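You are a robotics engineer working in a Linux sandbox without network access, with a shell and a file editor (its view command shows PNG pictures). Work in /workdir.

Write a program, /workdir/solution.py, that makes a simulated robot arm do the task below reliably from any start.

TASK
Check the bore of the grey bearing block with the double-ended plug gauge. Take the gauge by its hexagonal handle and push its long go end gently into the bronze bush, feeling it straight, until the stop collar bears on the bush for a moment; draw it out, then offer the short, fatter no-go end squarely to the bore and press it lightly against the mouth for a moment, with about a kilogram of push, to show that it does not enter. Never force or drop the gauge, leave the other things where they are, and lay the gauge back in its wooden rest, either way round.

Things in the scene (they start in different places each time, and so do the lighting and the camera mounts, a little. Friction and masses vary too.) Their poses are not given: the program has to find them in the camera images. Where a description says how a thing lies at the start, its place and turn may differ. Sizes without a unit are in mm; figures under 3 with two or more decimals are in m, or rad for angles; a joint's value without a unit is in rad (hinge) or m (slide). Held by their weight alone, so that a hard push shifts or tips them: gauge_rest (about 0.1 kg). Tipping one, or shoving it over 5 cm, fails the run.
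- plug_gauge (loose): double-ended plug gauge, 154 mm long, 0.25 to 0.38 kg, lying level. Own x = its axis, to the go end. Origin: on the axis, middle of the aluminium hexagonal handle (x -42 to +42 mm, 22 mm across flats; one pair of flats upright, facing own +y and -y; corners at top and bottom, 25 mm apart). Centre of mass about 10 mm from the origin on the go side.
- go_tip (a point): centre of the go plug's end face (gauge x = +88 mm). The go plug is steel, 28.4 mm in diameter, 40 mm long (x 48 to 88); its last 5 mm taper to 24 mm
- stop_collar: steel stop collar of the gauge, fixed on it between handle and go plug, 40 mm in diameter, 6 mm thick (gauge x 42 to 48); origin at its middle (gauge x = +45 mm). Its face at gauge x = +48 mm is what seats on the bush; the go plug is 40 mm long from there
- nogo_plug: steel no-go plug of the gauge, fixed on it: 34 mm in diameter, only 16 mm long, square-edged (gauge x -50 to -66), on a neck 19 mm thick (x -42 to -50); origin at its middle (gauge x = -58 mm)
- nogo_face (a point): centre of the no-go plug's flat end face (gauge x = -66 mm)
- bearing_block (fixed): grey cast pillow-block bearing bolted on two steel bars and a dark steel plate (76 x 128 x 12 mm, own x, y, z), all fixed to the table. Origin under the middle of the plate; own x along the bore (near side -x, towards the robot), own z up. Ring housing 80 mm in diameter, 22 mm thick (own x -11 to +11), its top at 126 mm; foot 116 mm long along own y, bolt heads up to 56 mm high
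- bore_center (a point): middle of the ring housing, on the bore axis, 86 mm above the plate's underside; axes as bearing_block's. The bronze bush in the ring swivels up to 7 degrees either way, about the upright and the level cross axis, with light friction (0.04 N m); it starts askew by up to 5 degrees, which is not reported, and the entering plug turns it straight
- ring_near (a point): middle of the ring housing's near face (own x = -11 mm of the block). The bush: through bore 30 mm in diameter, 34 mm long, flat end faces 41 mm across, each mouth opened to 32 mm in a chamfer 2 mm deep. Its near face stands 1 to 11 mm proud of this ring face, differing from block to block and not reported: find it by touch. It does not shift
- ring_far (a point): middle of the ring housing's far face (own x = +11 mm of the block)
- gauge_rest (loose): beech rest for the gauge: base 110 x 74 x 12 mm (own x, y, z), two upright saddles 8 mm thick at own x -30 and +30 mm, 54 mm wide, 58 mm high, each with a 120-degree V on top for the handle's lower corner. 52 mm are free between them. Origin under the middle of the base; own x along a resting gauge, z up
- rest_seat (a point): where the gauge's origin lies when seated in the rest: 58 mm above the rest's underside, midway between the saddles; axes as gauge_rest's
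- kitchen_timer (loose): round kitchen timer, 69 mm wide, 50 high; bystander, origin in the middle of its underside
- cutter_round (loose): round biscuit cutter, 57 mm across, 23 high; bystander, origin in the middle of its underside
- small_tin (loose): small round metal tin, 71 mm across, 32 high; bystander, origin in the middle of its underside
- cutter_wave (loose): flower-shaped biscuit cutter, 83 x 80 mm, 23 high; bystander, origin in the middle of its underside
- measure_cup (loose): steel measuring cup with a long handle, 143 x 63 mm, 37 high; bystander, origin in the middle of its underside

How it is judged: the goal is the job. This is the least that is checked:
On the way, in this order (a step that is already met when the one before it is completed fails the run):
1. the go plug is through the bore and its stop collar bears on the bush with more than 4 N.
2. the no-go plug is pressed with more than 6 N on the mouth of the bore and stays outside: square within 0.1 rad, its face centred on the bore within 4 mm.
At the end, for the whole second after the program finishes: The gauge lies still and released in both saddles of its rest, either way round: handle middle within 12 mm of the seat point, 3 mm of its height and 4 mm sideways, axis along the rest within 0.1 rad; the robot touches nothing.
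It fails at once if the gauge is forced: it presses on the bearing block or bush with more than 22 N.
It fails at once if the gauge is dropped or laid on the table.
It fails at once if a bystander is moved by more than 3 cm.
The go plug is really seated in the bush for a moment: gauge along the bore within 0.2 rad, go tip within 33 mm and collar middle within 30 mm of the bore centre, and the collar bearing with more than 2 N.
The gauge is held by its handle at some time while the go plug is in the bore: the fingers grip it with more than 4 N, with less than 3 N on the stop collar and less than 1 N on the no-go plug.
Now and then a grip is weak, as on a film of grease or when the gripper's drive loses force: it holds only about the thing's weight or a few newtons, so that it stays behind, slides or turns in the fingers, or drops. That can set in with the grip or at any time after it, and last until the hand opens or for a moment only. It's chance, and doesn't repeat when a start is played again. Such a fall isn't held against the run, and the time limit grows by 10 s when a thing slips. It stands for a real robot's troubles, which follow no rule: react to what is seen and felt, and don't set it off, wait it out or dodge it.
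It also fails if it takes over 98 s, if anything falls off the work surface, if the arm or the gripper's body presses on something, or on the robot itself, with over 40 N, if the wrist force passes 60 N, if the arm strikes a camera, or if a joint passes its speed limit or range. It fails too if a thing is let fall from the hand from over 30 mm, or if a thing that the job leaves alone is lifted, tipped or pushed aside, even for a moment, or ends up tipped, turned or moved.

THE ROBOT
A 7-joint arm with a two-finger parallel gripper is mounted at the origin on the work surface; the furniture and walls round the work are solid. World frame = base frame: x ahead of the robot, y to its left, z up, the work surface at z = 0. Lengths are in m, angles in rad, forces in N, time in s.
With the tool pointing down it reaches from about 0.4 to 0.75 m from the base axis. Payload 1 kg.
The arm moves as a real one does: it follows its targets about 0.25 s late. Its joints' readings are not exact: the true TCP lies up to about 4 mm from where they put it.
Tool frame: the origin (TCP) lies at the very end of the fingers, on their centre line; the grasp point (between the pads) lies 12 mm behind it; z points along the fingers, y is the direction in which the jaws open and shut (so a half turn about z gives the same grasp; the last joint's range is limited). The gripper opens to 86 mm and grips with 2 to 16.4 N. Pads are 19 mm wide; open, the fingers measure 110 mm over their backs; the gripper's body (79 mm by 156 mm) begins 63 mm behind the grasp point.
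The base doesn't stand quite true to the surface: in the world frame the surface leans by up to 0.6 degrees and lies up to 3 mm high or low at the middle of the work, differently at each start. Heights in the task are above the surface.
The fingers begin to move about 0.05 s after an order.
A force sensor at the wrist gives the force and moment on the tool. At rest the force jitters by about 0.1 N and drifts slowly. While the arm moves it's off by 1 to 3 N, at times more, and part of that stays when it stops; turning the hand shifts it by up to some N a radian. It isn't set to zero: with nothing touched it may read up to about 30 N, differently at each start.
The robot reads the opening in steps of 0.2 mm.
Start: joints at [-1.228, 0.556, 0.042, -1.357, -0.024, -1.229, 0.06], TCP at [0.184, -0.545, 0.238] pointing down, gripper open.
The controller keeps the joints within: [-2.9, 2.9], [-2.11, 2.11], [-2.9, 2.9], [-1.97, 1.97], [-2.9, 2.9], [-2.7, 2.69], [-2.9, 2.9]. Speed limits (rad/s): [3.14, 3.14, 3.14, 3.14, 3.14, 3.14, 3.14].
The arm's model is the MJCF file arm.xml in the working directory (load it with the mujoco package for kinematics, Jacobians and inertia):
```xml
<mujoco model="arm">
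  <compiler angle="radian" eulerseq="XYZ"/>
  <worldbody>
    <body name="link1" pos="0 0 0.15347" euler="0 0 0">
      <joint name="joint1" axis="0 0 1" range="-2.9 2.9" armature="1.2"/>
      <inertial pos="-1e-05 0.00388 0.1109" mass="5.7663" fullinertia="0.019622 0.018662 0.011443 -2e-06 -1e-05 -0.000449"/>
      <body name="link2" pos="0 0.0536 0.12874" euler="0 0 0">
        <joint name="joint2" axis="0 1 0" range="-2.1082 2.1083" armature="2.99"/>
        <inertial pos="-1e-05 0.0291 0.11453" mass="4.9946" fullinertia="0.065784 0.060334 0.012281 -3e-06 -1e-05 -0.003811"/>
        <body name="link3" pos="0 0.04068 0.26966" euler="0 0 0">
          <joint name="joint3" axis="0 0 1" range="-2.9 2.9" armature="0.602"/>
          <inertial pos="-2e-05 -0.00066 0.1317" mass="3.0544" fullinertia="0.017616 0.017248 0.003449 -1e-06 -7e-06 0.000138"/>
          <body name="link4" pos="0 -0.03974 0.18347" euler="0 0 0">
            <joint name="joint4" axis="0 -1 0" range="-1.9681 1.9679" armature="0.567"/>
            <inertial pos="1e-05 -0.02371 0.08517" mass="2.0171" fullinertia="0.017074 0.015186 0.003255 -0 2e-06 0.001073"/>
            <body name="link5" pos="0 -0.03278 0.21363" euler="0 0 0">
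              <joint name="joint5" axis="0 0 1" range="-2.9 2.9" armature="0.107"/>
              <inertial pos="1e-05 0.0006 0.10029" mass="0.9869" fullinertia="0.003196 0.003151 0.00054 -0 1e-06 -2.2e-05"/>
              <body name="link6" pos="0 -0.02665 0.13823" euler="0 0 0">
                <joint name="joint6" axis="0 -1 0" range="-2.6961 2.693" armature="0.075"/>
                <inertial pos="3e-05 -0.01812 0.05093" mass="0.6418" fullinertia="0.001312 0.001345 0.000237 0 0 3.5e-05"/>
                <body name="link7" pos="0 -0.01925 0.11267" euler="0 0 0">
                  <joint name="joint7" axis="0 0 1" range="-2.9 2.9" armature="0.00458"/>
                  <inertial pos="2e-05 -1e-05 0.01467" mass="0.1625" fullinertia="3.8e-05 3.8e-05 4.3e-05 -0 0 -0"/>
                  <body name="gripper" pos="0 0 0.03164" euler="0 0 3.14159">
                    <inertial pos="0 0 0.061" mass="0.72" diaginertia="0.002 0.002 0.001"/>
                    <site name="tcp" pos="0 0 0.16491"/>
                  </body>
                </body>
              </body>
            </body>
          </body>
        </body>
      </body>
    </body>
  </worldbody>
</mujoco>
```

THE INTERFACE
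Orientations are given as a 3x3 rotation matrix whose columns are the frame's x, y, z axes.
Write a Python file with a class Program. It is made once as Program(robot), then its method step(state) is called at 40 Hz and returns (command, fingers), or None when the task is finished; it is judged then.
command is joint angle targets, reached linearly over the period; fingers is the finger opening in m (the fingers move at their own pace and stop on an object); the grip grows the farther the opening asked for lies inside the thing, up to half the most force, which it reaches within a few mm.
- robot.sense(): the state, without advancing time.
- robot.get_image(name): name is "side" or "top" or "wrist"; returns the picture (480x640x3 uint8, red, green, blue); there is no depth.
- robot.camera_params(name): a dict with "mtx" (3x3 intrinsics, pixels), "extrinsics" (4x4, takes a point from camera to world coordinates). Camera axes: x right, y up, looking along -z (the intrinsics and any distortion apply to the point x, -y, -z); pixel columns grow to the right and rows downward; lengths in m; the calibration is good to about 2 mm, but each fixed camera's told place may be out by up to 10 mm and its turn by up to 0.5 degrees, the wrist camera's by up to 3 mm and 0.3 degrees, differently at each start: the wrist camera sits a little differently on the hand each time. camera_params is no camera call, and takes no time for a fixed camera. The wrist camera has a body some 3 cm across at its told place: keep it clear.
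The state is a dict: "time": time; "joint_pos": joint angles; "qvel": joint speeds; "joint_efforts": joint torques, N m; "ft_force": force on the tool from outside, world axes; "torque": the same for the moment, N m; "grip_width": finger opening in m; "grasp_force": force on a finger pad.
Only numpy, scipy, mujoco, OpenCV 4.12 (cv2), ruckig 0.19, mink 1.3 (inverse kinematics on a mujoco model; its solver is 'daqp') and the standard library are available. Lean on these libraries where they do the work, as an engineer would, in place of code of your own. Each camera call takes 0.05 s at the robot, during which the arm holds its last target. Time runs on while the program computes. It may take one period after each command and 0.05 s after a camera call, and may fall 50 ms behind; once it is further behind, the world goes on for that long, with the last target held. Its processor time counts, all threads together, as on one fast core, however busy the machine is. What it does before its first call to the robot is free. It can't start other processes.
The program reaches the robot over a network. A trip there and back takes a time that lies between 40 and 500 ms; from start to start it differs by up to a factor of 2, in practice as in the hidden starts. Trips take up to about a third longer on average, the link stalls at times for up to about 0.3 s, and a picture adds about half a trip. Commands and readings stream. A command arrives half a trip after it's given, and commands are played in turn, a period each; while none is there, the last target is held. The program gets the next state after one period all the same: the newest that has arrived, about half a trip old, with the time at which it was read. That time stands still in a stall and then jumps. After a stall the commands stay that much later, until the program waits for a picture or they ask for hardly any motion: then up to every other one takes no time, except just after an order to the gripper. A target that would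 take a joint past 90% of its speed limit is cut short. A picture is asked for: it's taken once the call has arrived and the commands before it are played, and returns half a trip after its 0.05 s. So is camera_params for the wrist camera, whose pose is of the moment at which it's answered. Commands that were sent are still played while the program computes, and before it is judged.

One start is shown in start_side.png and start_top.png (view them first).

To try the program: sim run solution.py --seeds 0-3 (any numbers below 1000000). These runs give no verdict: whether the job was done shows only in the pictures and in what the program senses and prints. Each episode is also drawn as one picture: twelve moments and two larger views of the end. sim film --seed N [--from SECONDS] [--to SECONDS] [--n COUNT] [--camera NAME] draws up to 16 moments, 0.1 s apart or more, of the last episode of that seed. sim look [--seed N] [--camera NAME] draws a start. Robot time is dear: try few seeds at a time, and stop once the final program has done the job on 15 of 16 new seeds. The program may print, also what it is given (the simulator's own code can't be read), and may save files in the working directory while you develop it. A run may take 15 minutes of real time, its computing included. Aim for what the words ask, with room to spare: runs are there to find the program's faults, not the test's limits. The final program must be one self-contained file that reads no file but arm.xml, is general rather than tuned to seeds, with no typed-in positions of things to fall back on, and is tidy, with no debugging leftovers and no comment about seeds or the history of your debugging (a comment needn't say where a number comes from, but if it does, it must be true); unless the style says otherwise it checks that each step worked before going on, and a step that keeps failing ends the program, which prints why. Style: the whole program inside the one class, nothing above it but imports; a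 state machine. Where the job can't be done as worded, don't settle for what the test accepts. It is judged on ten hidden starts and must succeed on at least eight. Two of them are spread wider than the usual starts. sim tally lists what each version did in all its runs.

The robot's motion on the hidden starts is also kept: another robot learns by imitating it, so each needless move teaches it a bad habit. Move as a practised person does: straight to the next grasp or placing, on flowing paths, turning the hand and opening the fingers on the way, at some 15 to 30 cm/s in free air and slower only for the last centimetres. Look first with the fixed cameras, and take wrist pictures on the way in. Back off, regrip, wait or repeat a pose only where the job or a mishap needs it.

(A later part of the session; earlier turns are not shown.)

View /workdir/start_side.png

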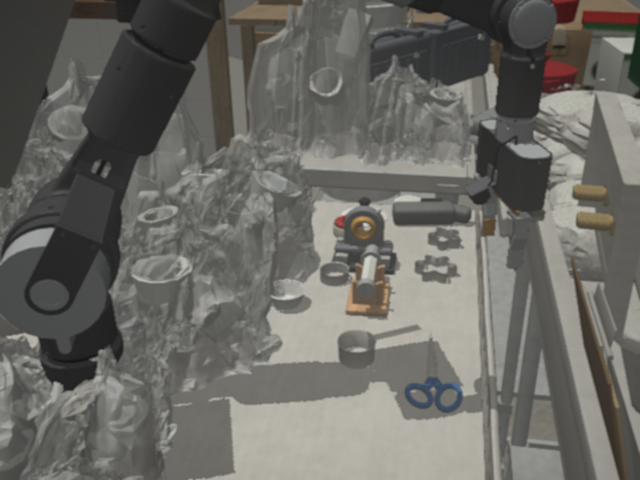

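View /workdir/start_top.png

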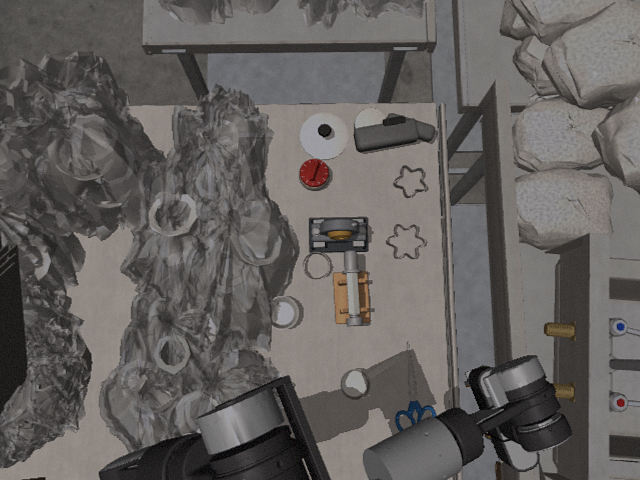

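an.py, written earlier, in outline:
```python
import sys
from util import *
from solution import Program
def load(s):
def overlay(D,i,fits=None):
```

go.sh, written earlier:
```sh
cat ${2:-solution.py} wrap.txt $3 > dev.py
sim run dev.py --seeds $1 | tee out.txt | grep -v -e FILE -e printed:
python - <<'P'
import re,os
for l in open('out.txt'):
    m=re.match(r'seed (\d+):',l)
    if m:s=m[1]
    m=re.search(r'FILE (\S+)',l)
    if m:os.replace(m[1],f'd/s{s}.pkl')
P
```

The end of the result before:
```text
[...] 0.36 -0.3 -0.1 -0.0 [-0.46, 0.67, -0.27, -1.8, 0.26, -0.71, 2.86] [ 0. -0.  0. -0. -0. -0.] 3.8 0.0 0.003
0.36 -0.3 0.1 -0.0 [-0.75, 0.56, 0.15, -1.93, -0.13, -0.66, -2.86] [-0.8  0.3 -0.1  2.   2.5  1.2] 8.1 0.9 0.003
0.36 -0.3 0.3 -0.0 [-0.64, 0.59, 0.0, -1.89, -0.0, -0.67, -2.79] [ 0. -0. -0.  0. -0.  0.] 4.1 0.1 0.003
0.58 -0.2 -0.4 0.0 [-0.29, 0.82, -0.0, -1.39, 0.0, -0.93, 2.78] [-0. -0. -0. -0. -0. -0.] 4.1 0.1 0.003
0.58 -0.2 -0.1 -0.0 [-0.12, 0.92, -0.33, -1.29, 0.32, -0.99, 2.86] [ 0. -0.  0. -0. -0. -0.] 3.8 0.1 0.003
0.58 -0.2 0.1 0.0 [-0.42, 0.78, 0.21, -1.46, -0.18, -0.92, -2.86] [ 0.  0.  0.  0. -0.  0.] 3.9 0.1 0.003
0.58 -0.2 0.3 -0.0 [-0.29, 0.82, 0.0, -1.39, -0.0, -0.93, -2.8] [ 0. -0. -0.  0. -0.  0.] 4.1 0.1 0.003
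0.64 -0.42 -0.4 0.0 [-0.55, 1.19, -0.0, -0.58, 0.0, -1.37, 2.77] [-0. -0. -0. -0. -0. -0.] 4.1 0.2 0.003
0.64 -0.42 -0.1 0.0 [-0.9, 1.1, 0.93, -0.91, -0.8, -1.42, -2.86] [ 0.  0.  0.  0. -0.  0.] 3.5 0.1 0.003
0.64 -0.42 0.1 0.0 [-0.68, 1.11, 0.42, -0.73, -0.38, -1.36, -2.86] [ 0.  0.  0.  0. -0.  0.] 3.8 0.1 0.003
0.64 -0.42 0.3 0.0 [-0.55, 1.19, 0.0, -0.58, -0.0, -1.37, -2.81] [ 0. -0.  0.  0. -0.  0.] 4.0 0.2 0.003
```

```bash
cd /workdir; for s in 1 11 16 28; do bash go.sh $s; python an.py $s; done
```

View /workdir/s.png

```text
seed 1: ran (23.93 s, 0.16 s of it while the program computed)
  peaks (forces smoothed over 0.04 s; joint_speed as a share of its limit): {'wrist_N': 10.03, 'joint_speed': 0.59}
    The go end enters: its collar bore on the bush with 7.7 N.
    The no-go end stays out under 9.0 N.
    The gauge is back in its rest.
seed 1 drawn, picture: /workdir/pics/film_6_1.png
1 run
0 survey loaded_rest_shape 0.91 [ 493.6 -321.2   -0.     0.     0.   -57.5] 
0 survey block_shape 0.82 [ 614.7 -238.8   86.     0.     0.   270.4] 
1 inspect_rest pads 0.85 [ 490.7 -318.5  121.3   -0.1    0.2  -59.3] [-2.3  3.3  1.1  0.   0.   0.2]
1 inspect_rest rest_shape 0.88 [ 497.8 -335.5   -0.2   -1.4    6.6  -67.3] [   5.8  -13.2 -120.5   -1.2    6.4   -7.7]
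1 inspect_rest gauge_shape 0.75 [ 498.6 -335.4   58.6   -1.4    6.7  -68.1] [  6.6 -13.1 -61.7  -1.2   6.5  -8.5]
2 offer_go gauge_shape 0.79 [ 501.5 -286.7  119.9   -0.7   13.5  268.9] [-9.9 -0.1  0.8 -0.  13.5  0.4]
2 offer_go block_shape 0.57 [ 621.8 -253.8   84.5   -0.9    7.3  247. ] [114.8  -0.2 -34.6  -0.2   7.3 -21.5]
3 insert_go gauge_shape 0.73 [ 562.9 -269.2   85.8    3.9   -7.3  245.2] [ -4.1  -0.1   0.5  -0.  -27.4  -0. ]
4 withdraw gauge_shape 0.80 [ 502.  -284.2   88.1    0.1   21.5  245.6] [-10.3  -0.1   0.8   0.   15.4  -1.2]
5 offer_nogo gauge_shape 0.79 [  534.4  -276.     87.1    -0.9    -5.2 -2896.3] [-10.2  -0.1   0.8  -0.   15.7  -1.8]
6 press_nogo gauge_shape 0.83 [  539.7  -275.     84.8    -5.9    -8.5 -2898.8] [-10.   -0.    0.7  -0.   30.5  -0.5]
7 inspect_rest rest_shape 0.82 [ 497.6 -334.1    0.7   -1.6   -7.7 3094.9] [  -0.3   -1.6 -118.5   -1.    -6.9   21.5]
7 inspect_rest gauge_shape 0.75 [ 498.8 -334.3   59.1   -1.5   -6.3 3090.9] [ -1.5  -1.6 -60.1  -0.9  -5.5  17.6]
seed 11: ran (38.32 s, 0.7 s of it while the program computed)
  peaks (forces smoothed over 0.04 s; joint_speed as a share of its limit): {'wrist_N': 10.0, 'joint_speed': 0.52}
    The go end enters: its collar bore on the bush with 7.7 N.
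    19.7 s: the no-go plug did not stop squarely at the mouth
    24.1 s: the no-go plug did not stop squarely at the mouth
    28.8 s: the no-go plug did not stop squarely at the mouth
    33.2 s: the no-go plug did not stop squarely at the mouth
    Giving up: the no-go plug did not stop squarely at the mouth, 4 times.
    The gauge is put away; the check is unfinished.
seed 11 drawn, picture: /workdir/pics/film_7_11.png
1 run
0 survey loaded_rest_shape 0.80 [ 396.8 -278.3    0.    -0.     0.   248.5] 
0 survey block_shape 0.72 [ 575.  -197.5   86.     0.    -0.  -278.2] 
1 inspect_rest pads 0.86 [ 393.1 -279.4  119.6   -0.8   -0.3  246.5] [-3.4  0.4 -0.8 -0.2  0.   0.1]
1 inspect_rest rest_shape 0.92 [ 406.2 -279.3   -2.5   -5.9    0.4  230. ] [   9.3   -2.6 -122.9   -5.4    0.7  -16.4]
1 inspect_rest gauge_shape 0.90 [ 407.7 -278.4   55.6   -5.8    4.4  229.6] [ 11.1  -2.1 -64.9  -5.3   4.7 -16.8]
2 offer_go gauge_shape 0.09 [ 487.7 -172.2  115.8   -1.3    2.7 -277. ] [11.9  0.1 -1.1 -0.   2.8  0.9]
2 offer_go gauge_shape 0.00 [  460.6  -164.5   104.     -2.6 -1040.1  -275.7] [  -16.2    -0.    -12.8    -0.  -1040.      0. ]
2 offer_go block_shape 0.46 [ 586.6 -200.    85.5   -1.2   -1.9 -291.8] [114.7   0.5 -31.4   0.1  -1.8 -13.9]
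3 insert_go gauge_shape 0.62 [ 526.3 -181.7   84.1    0.2   10.8 -292.4] [-10.1   0.    0.   -0.   -0.5   0.3]
4 withdraw gauge_shape 0.15 [ 525.5 -181.4   85.9   -0.2   -6.2 -292. ] [39.5  0.2  0.2  0.  -2.9  0.4]
4 withdraw gauge_shape 0.10 [ 493.6 -172.1   85.     0.  -409.6 -292.9] [   6.2   -0.    -0.7    0.2 -406.3   -0.5]
5 offer_nogo gauge_shape 0.18 [ 527.7 -181.6   83.    -0.9   17.2 2853.2] [-41.   -0.   -0.7   0.   15.3   0. ]
5 offer_nogo gauge_shape 0.24 [  492.7  -171.4    71.2    -2.7 -1024.7  2855.9] [   -4.5     0.1   -12.4    -1.  -1026.5     1.2]
6 press_nogo gauge_shape 0.19 [ 496.4 -172.7   82.1   -1.9   19.9 2848.6] [ 2.7  0.1  0.6 -0.  38.1  0.1]
6 press_nogo gauge_shape 0.37 [ 498.3 -173.3   82.3   -1.9  124.6 2848. ] [  0.8   0.2   0.9  -0.  142.8  -0.3]
7 offer_nogo gauge_shape 0.13 [ 519.5 -180.7   83.5    0.9   -4.6 2848.6] [-33.7   0.1   0.1  -0.   -7.8   0.7]
7 offer_nogo gauge_shape 0.38 [  490.7  -171.9    68.8     1.1 -1038.1  2847.2] [   -3.6     0.    -14.5    -0.7 -1041.3     0.9]
8 press_nogo gauge_shape 0.20 [ 495.5 -172.5   82.6   -1.8    1.2 2848.9] [ 3.7  0.1  1.2  0.  19.7  0.2]
8 press_nogo gauge_shape 0.38 [ 497.9 -173.3   81.1   -1.8  117.3 2848.5] [  1.2   0.2  -0.3  -0.  135.7   0. ]
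9 offer_nogo gauge_shape 0.15 [ 519.6 -181.    83.9    1.3   -7.2 2848.4] [-33.3   0.1   0.3  -0.  -11.3   0.5]
9 offer_nogo gauge_shape 0.31 [  491.4  -172.5    69.      0.6 -1036.2  2848. ] [   -3.8     0.2   -14.4    -1.9 -1040.3     2.2]
10 press_nogo gauge_shape 0.21 [ 494.6 -172.1   81.5   -2.2   14.6 2848.9] [ 5.1  0.2  0.3 -0.  34.3  0.7]
10 press_nogo gauge_shape 0.43 [ 496.7 -172.6   77.    -2.3  104.5 2846.7] [  2.8   0.1  -4.2  -0.1 124.1  -1.3]
11 offer_nogo gauge_shape 0.14 [ 518.7 -180.7   83.9    1.5   -6.4 2848.4] [-31.5   0.    0.2   0.  -10.7   0.3]
11 offer_nogo gauge_shape 0.21 [ 496.6 -173.9   86.3    2.2 -634.  2846.3] [  -8.4   -0.1    2.8    0.4 -638.3   -0.7]
12 press_nogo gauge_shape 0.18 [ 493.9 -172.    81.1   -2.1    0.5 2847.2] [ 6.1 -0.1 -0.2  0.  18.5 -0.8]
12 press_nogo gauge_shape 0.35 [ 496.  -172.9   80.1   -2.3  103.1 2845.1] [  3.8   0.2  -1.2  -0.2 121.1  -2.7]
13 inspect_rest rest_shape 0.88 [  405.7  -278.1    -2.      0.7     2.6 -2897.8] [  -0.4   -1.1 -118.8    1.3    3.8   12.8]
13 inspect_rest gauge_shape 0.80 [  406.6  -277.9    56.6     0.7     3.3 -2901.1] [ -1.2  -1.  -60.2   1.3   4.5   9.5]
seed 16: ran (25.56 s, 0.17 s of it while the program computed)
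  peaks (forces smoothed over 0.04 s; joint_speed as a share of its limit): {'wrist_N': 9.4, 'joint_speed': 0.59}
    The go end enters: its collar bore on the bush with 7.5 N.
    The no-go end stays out under 9.1 N.
    The gauge is back in its rest.
seed 16 drawn, picture: /workdir/pics/film_8_16.png
1 run
0 survey loaded_rest_shape 0.76 [ 406.5 -406.8    0.     0.    -0.   208.6] 
0 survey block_shape 0.73 [ 485.6 -252.1   86.     0.     0.  -106.5] 
1 inspect_rest pads 0.84 [ 402.8 -405.5  121.8    1.     0.6  206.8] [-2.6  1.8  1.9 -0.1  0.   0.1]
1 inspect_rest rest_shape 0.85 [ 411.3 -400.     3.6   -7.4    2.2  198.5] [   7.     5.3 -116.2   -8.5    1.6   -8.2]
1 inspect_rest gauge_shape 0.80 [ 407.9 -400.1   62.2   -7.4    3.7  195.6] [  3.6   5.9 -57.7  -8.4   3.1 -11.1]
2 offer_go gauge_shape 0.77 [ 368.3 -233.5  124.3   -1.4   14.5 -107.7] [-10.5  -0.1   0.8  -0.   15.   -0. ]
2 offer_go block_shape 0.53 [ 489.2 -246.4   88.1   -1.4    7.  -111.2] [111.1   0.2 -35.4  -0.1   7.4  -3.5]
3 insert_go gauge_shape 0.77 [ 429.2 -239.2   89.5    2.6   24.9 -110.8] [-10.4   0.1   0.    0.    4.7   0.4]
4 withdraw gauge_shape 0.80 [ 377.2 -233.9   91.7   -0.4   14.8 -112.5] [-10.5  -0.1   0.3  -0.    8.7  -0.5]
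5 offer_nogo gauge_shape 0.77 [ 400.4 -236.    89.9    0.6    1.  3030.4] [-10.4  -0.1   0.4  -0.    7.2  -1.5]
6 press_nogo gauge_shape 0.81 [ 411.3 -236.9   87.6   -3.9    8.9 3026.1] [-10.3  -0.1   0.5  -0.   33.3  -1.3]
7 inspect_rest rest_shape 0.82 [  409.5  -397.1     4.5     1.8    -4.4 -2928.6] [   0.8   -2.9 -118.3    2.6   -3.5   13.9]
7 inspect_rest gauge_shape 0.77 [  411.6  -396.6    62.8     1.9    -3.7 -2934. ] [ -1.3  -3.  -60.    2.6  -2.8   8.5]
seed 28: ran (35.21 s, 0.17 s of it while the program computed)
  peaks (forces smoothed over 0.04 s; joint_speed as a share of its limit): {'wrist_N': 13.74, 'joint_speed': 0.58}
    10.6 s: the go plug did not go through the bore
    16.4 s: the go plug did not go through the bore
    22.1 s: the go plug did not go through the bore
    27.8 s: the go plug did not go through the bore
    Giving up: the go plug did not go through the bore, 4 times.
    The gauge is put away; the check is unfinished.
seed 28 drawn, picture: /workdir/pics/film_9_28.png
1 run
0 survey loaded_rest_shape 0.84 [ 494.1 -312.1    0.     0.     0.  -180.1] 
0 survey block_shape 0.48 [ 450.3 -191.5   86.    -0.     0.  1320.8] 
1 inspect_rest pads 0.83 [ 494.1 -310.1  119.4   -0.1    0.3 -181.5] [ 0.3  2.6 -0.8 -0.   0.   0.2]
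1 inspect_rest rest_shape 0.84 [ 490.7 -325.6    3.    -1.9   -4.1 -198. ] [  -0.2  -13.2 -117.2   -1.8   -4.4  -16.3]
1 inspect_rest gauge_shape 0.84 [ 493.5 -326.    61.3   -1.9   -0.8 -200.3] [  2.6 -13.1 -58.9  -1.8  -1.1 -18.6]
2 offer_go gauge_shape 0.74 [ 417.  -323.7  123.8   -0.9    2.5 1318.6] [-10.3   0.    1.   -0.    2.4  -0.1]
2 offer_go block_shape 0.45 [ 449.1 -205.6   89.7   -0.2   -3.2 1341.3] [112.   -1.6 -33.1   0.7  -3.3  22.6]
3 insert_go gauge_shape 0.76 [ 428.5 -284.    89.7    0.4   12.5 1338.2] [-11.    0.2  -0.8  -0.    7.9   1.2]
4 withdraw gauge_shape 0.70 [ 423.8 -313.7   90.1   -0.6   -6.4 1340.1] [-10.3  -0.    0.8  -0.   -0.7  -0.3]
5 offer_go gauge_shape 0.71 [ 421.5 -324.1  122.6    0.5   -3.8 1342.3] [-10.3   0.    0.8  -0.    0.7   0.2]
5 offer_go block_shape 0.36 [ 448.8 -207.3   90.2    1.    -4.8 1374.6] [109.4  -0.1 -32.1   0.6  -0.2  32.5]
6 insert_go gauge_shape 0.81 [ 432.1 -285.3   90.7   -3.7   16.6 1366.4] [-11.1   0.2  -0.9  -0.   10.8   0.3]
7 withdraw gauge_shape 0.74 [ 426.8 -316.8   90.4   -0.2   -0.5 1371.8] [-10.4  -0.    0.8  -0.    6.   -0.9]
8 offer_go gauge_shape 0.72 [ 424.7 -327.2  122.8    0.7    1.6 1374.4] [-10.5   0.    0.6  -0.    7.2  -0.2]
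8 offer_go block_shape 0.44 [ 448.9 -206.3   91.7   -1.6   -8.7 1342.1] [112.5  -0.2 -31.2  -2.6  -3.1 -32.5]
9 insert_go gauge_shape 0.80 [ 429.9 -284.4   91.7   -3.6   17.1 1335.6] [-11.1   0.2  -0.8  -0.   15.8   0.7]
10 withdraw gauge_shape 0.73 [ 423.6 -315.    91.2   -0.3   -4.7 1340.2] [-10.5  -0.    0.5  -0.    6.   -1.1]
11 offer_go gauge_shape 0.75 [ 421.2 -325.1  123.7    0.6   -4.3 1341. ] [-10.4  -0.    0.6  -0.    5.7  -1.6]
11 offer_go block_shape 0.39 [ 450.6 -205.2   90.7    1.2   -5.5 1312.6] [112.7  -1.5 -33.7   0.3   4.5 -30. ]
12 insert_go gauge_shape 0.76 [ 428.5 -284.    90.9   -2.6   24.7 1304.5] [-11.2   0.2  -1.   -0.   18.4   0.2]
13 withdraw gauge_shape 0.71 [ 421.7 -313.5   90.5    0.1   -2.1 1310.1] [-10.4  -0.    0.4  -0.    3.7  -1.6]
14 inspect_rest rest_shape 0.90 [ 490.6 -325.9    3.8   -5.1   -5.3 -194.3] [   0.4   -0.6 -118.4   -5.6   -6.3    3.9]
14 inspect_rest gauge_shape 0.80 [ 490.7 -325.5   61.8   -5.    -2.3 -199.6] [  0.3  -0.2 -60.5  -5.5  -3.4  -1.4]
```

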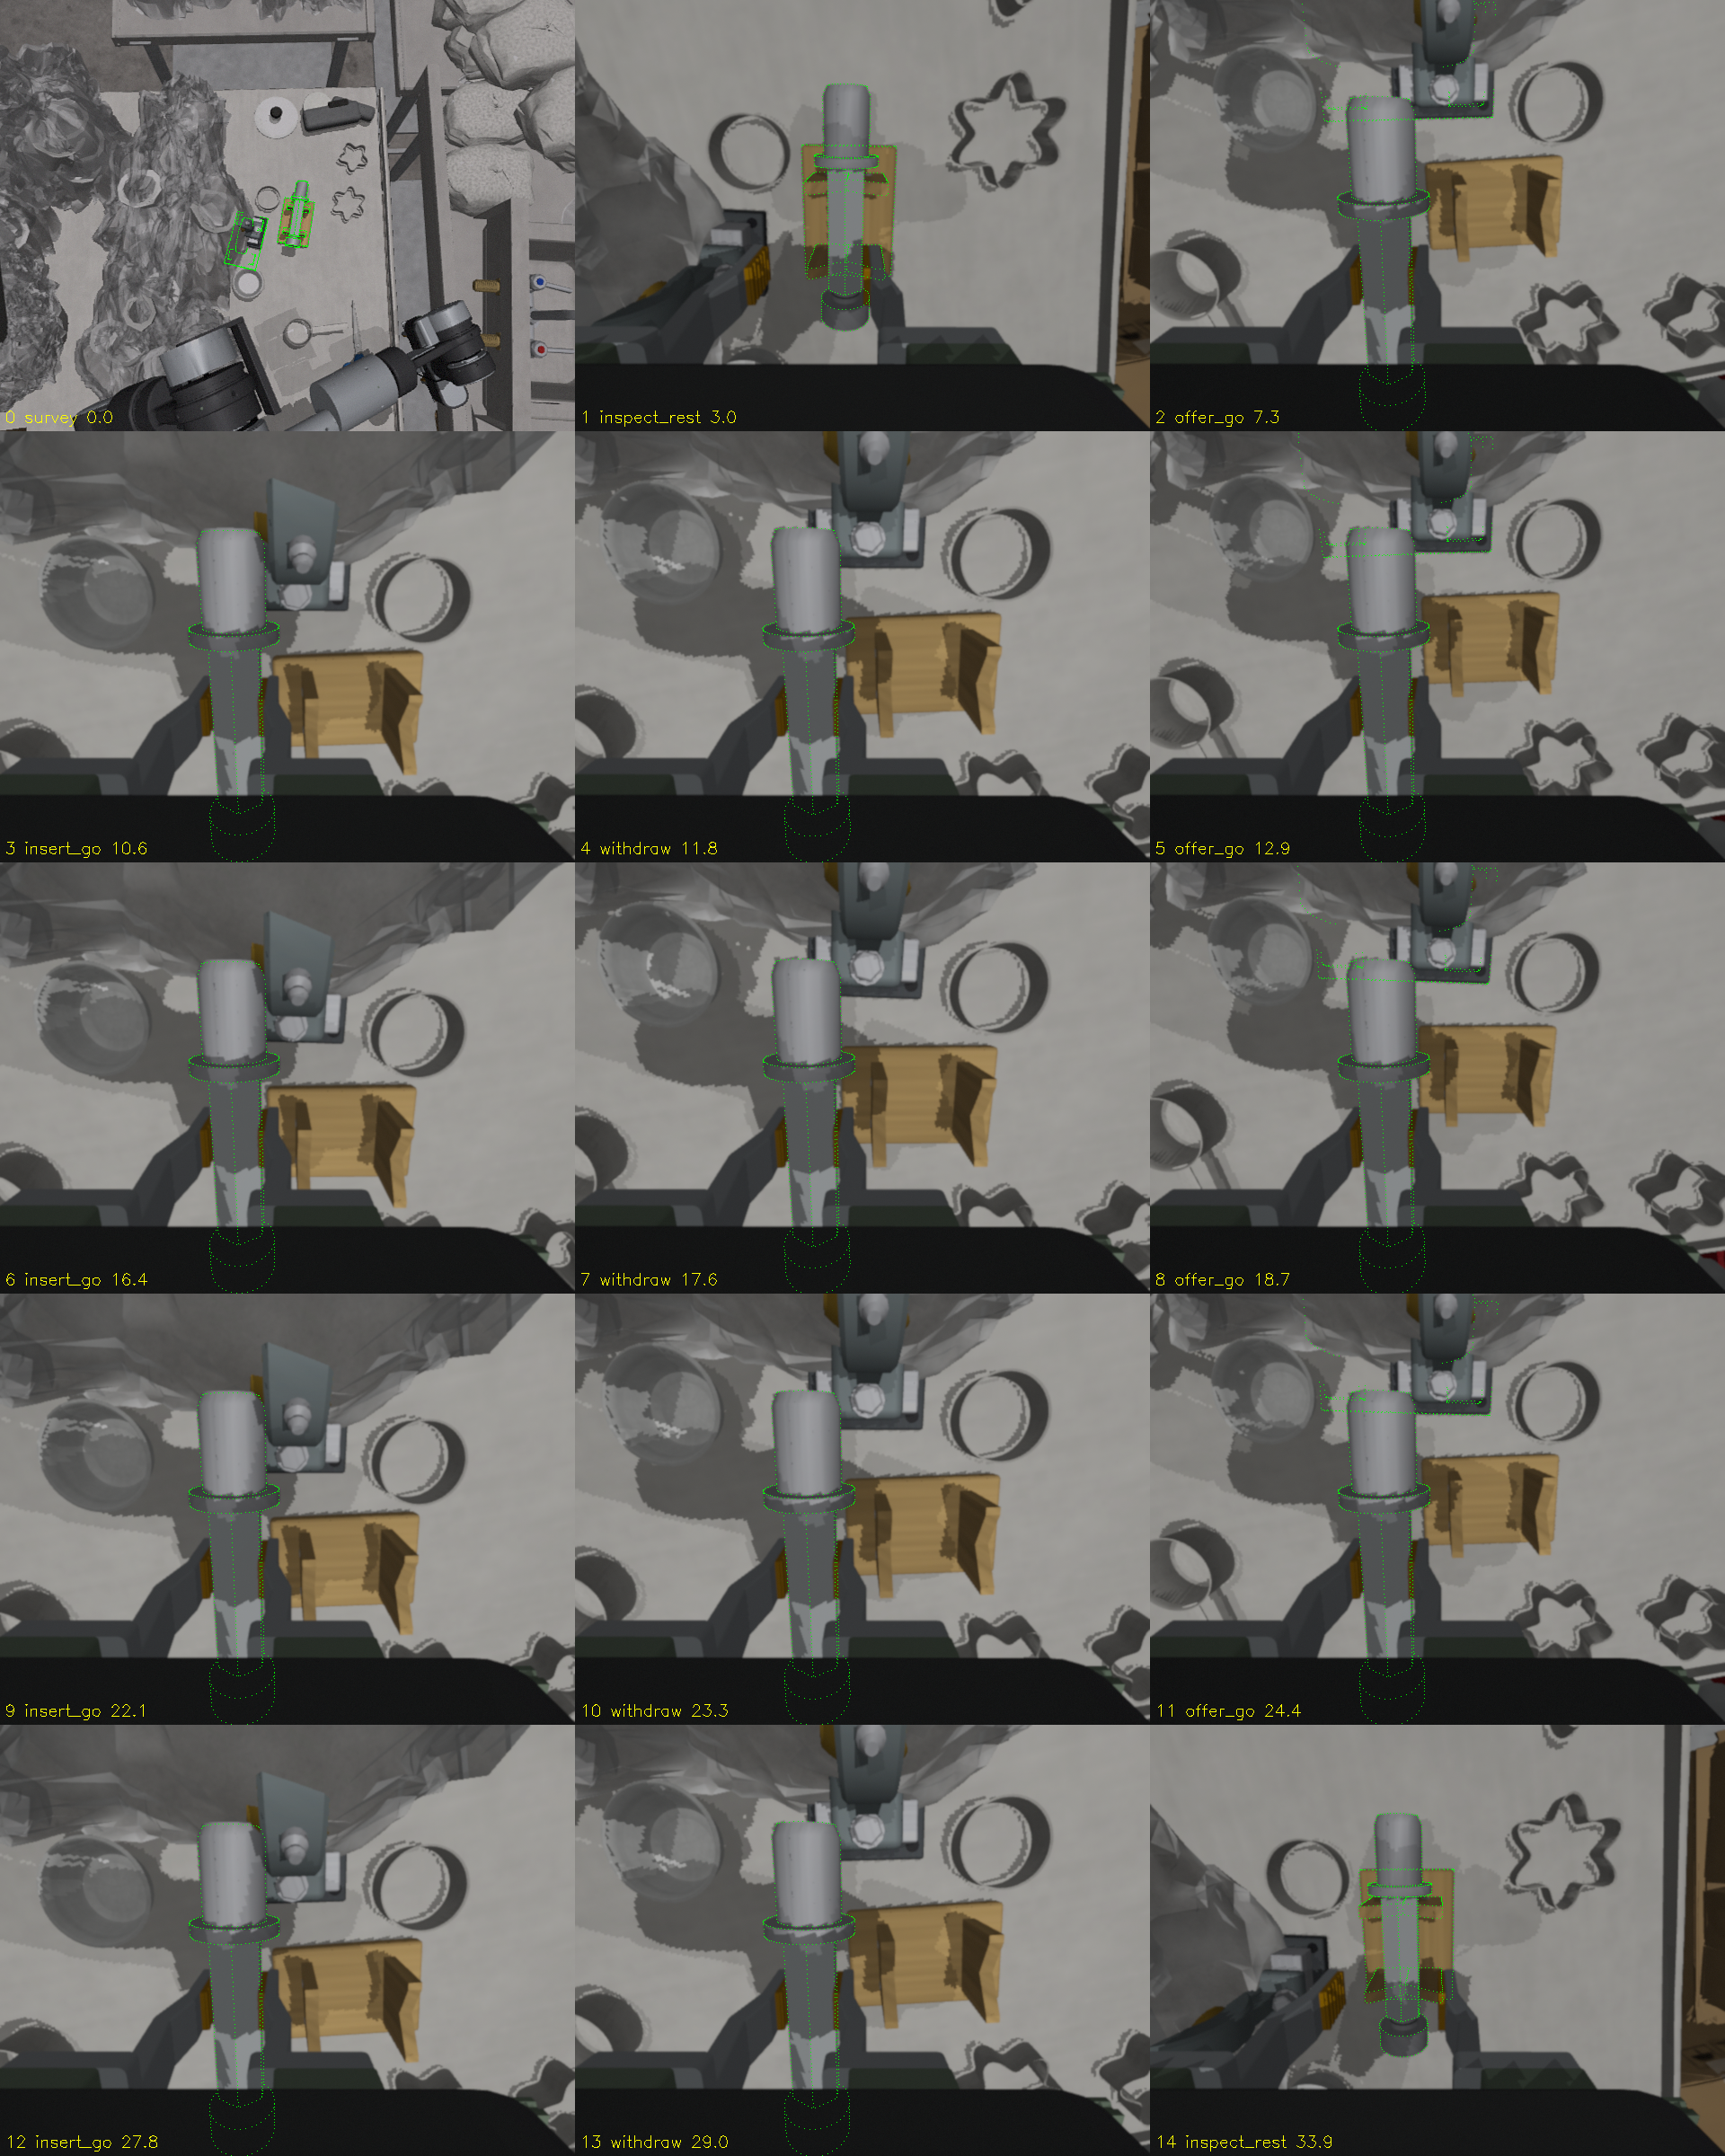

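```bash
cd /workdir; python an.py 11 6 25 >/dev/null; python -c "
from an import *
D=load(11);E=load(1);cv2.imwrite('s.png',tile([overlay(D,i,[f for f in D['fits'] if f[1]=='block_shape']) for i in (2,3,4,6,12)]+[overlay(E,3)]))"
```

View /workdir/t.png

View /workdir/s.png

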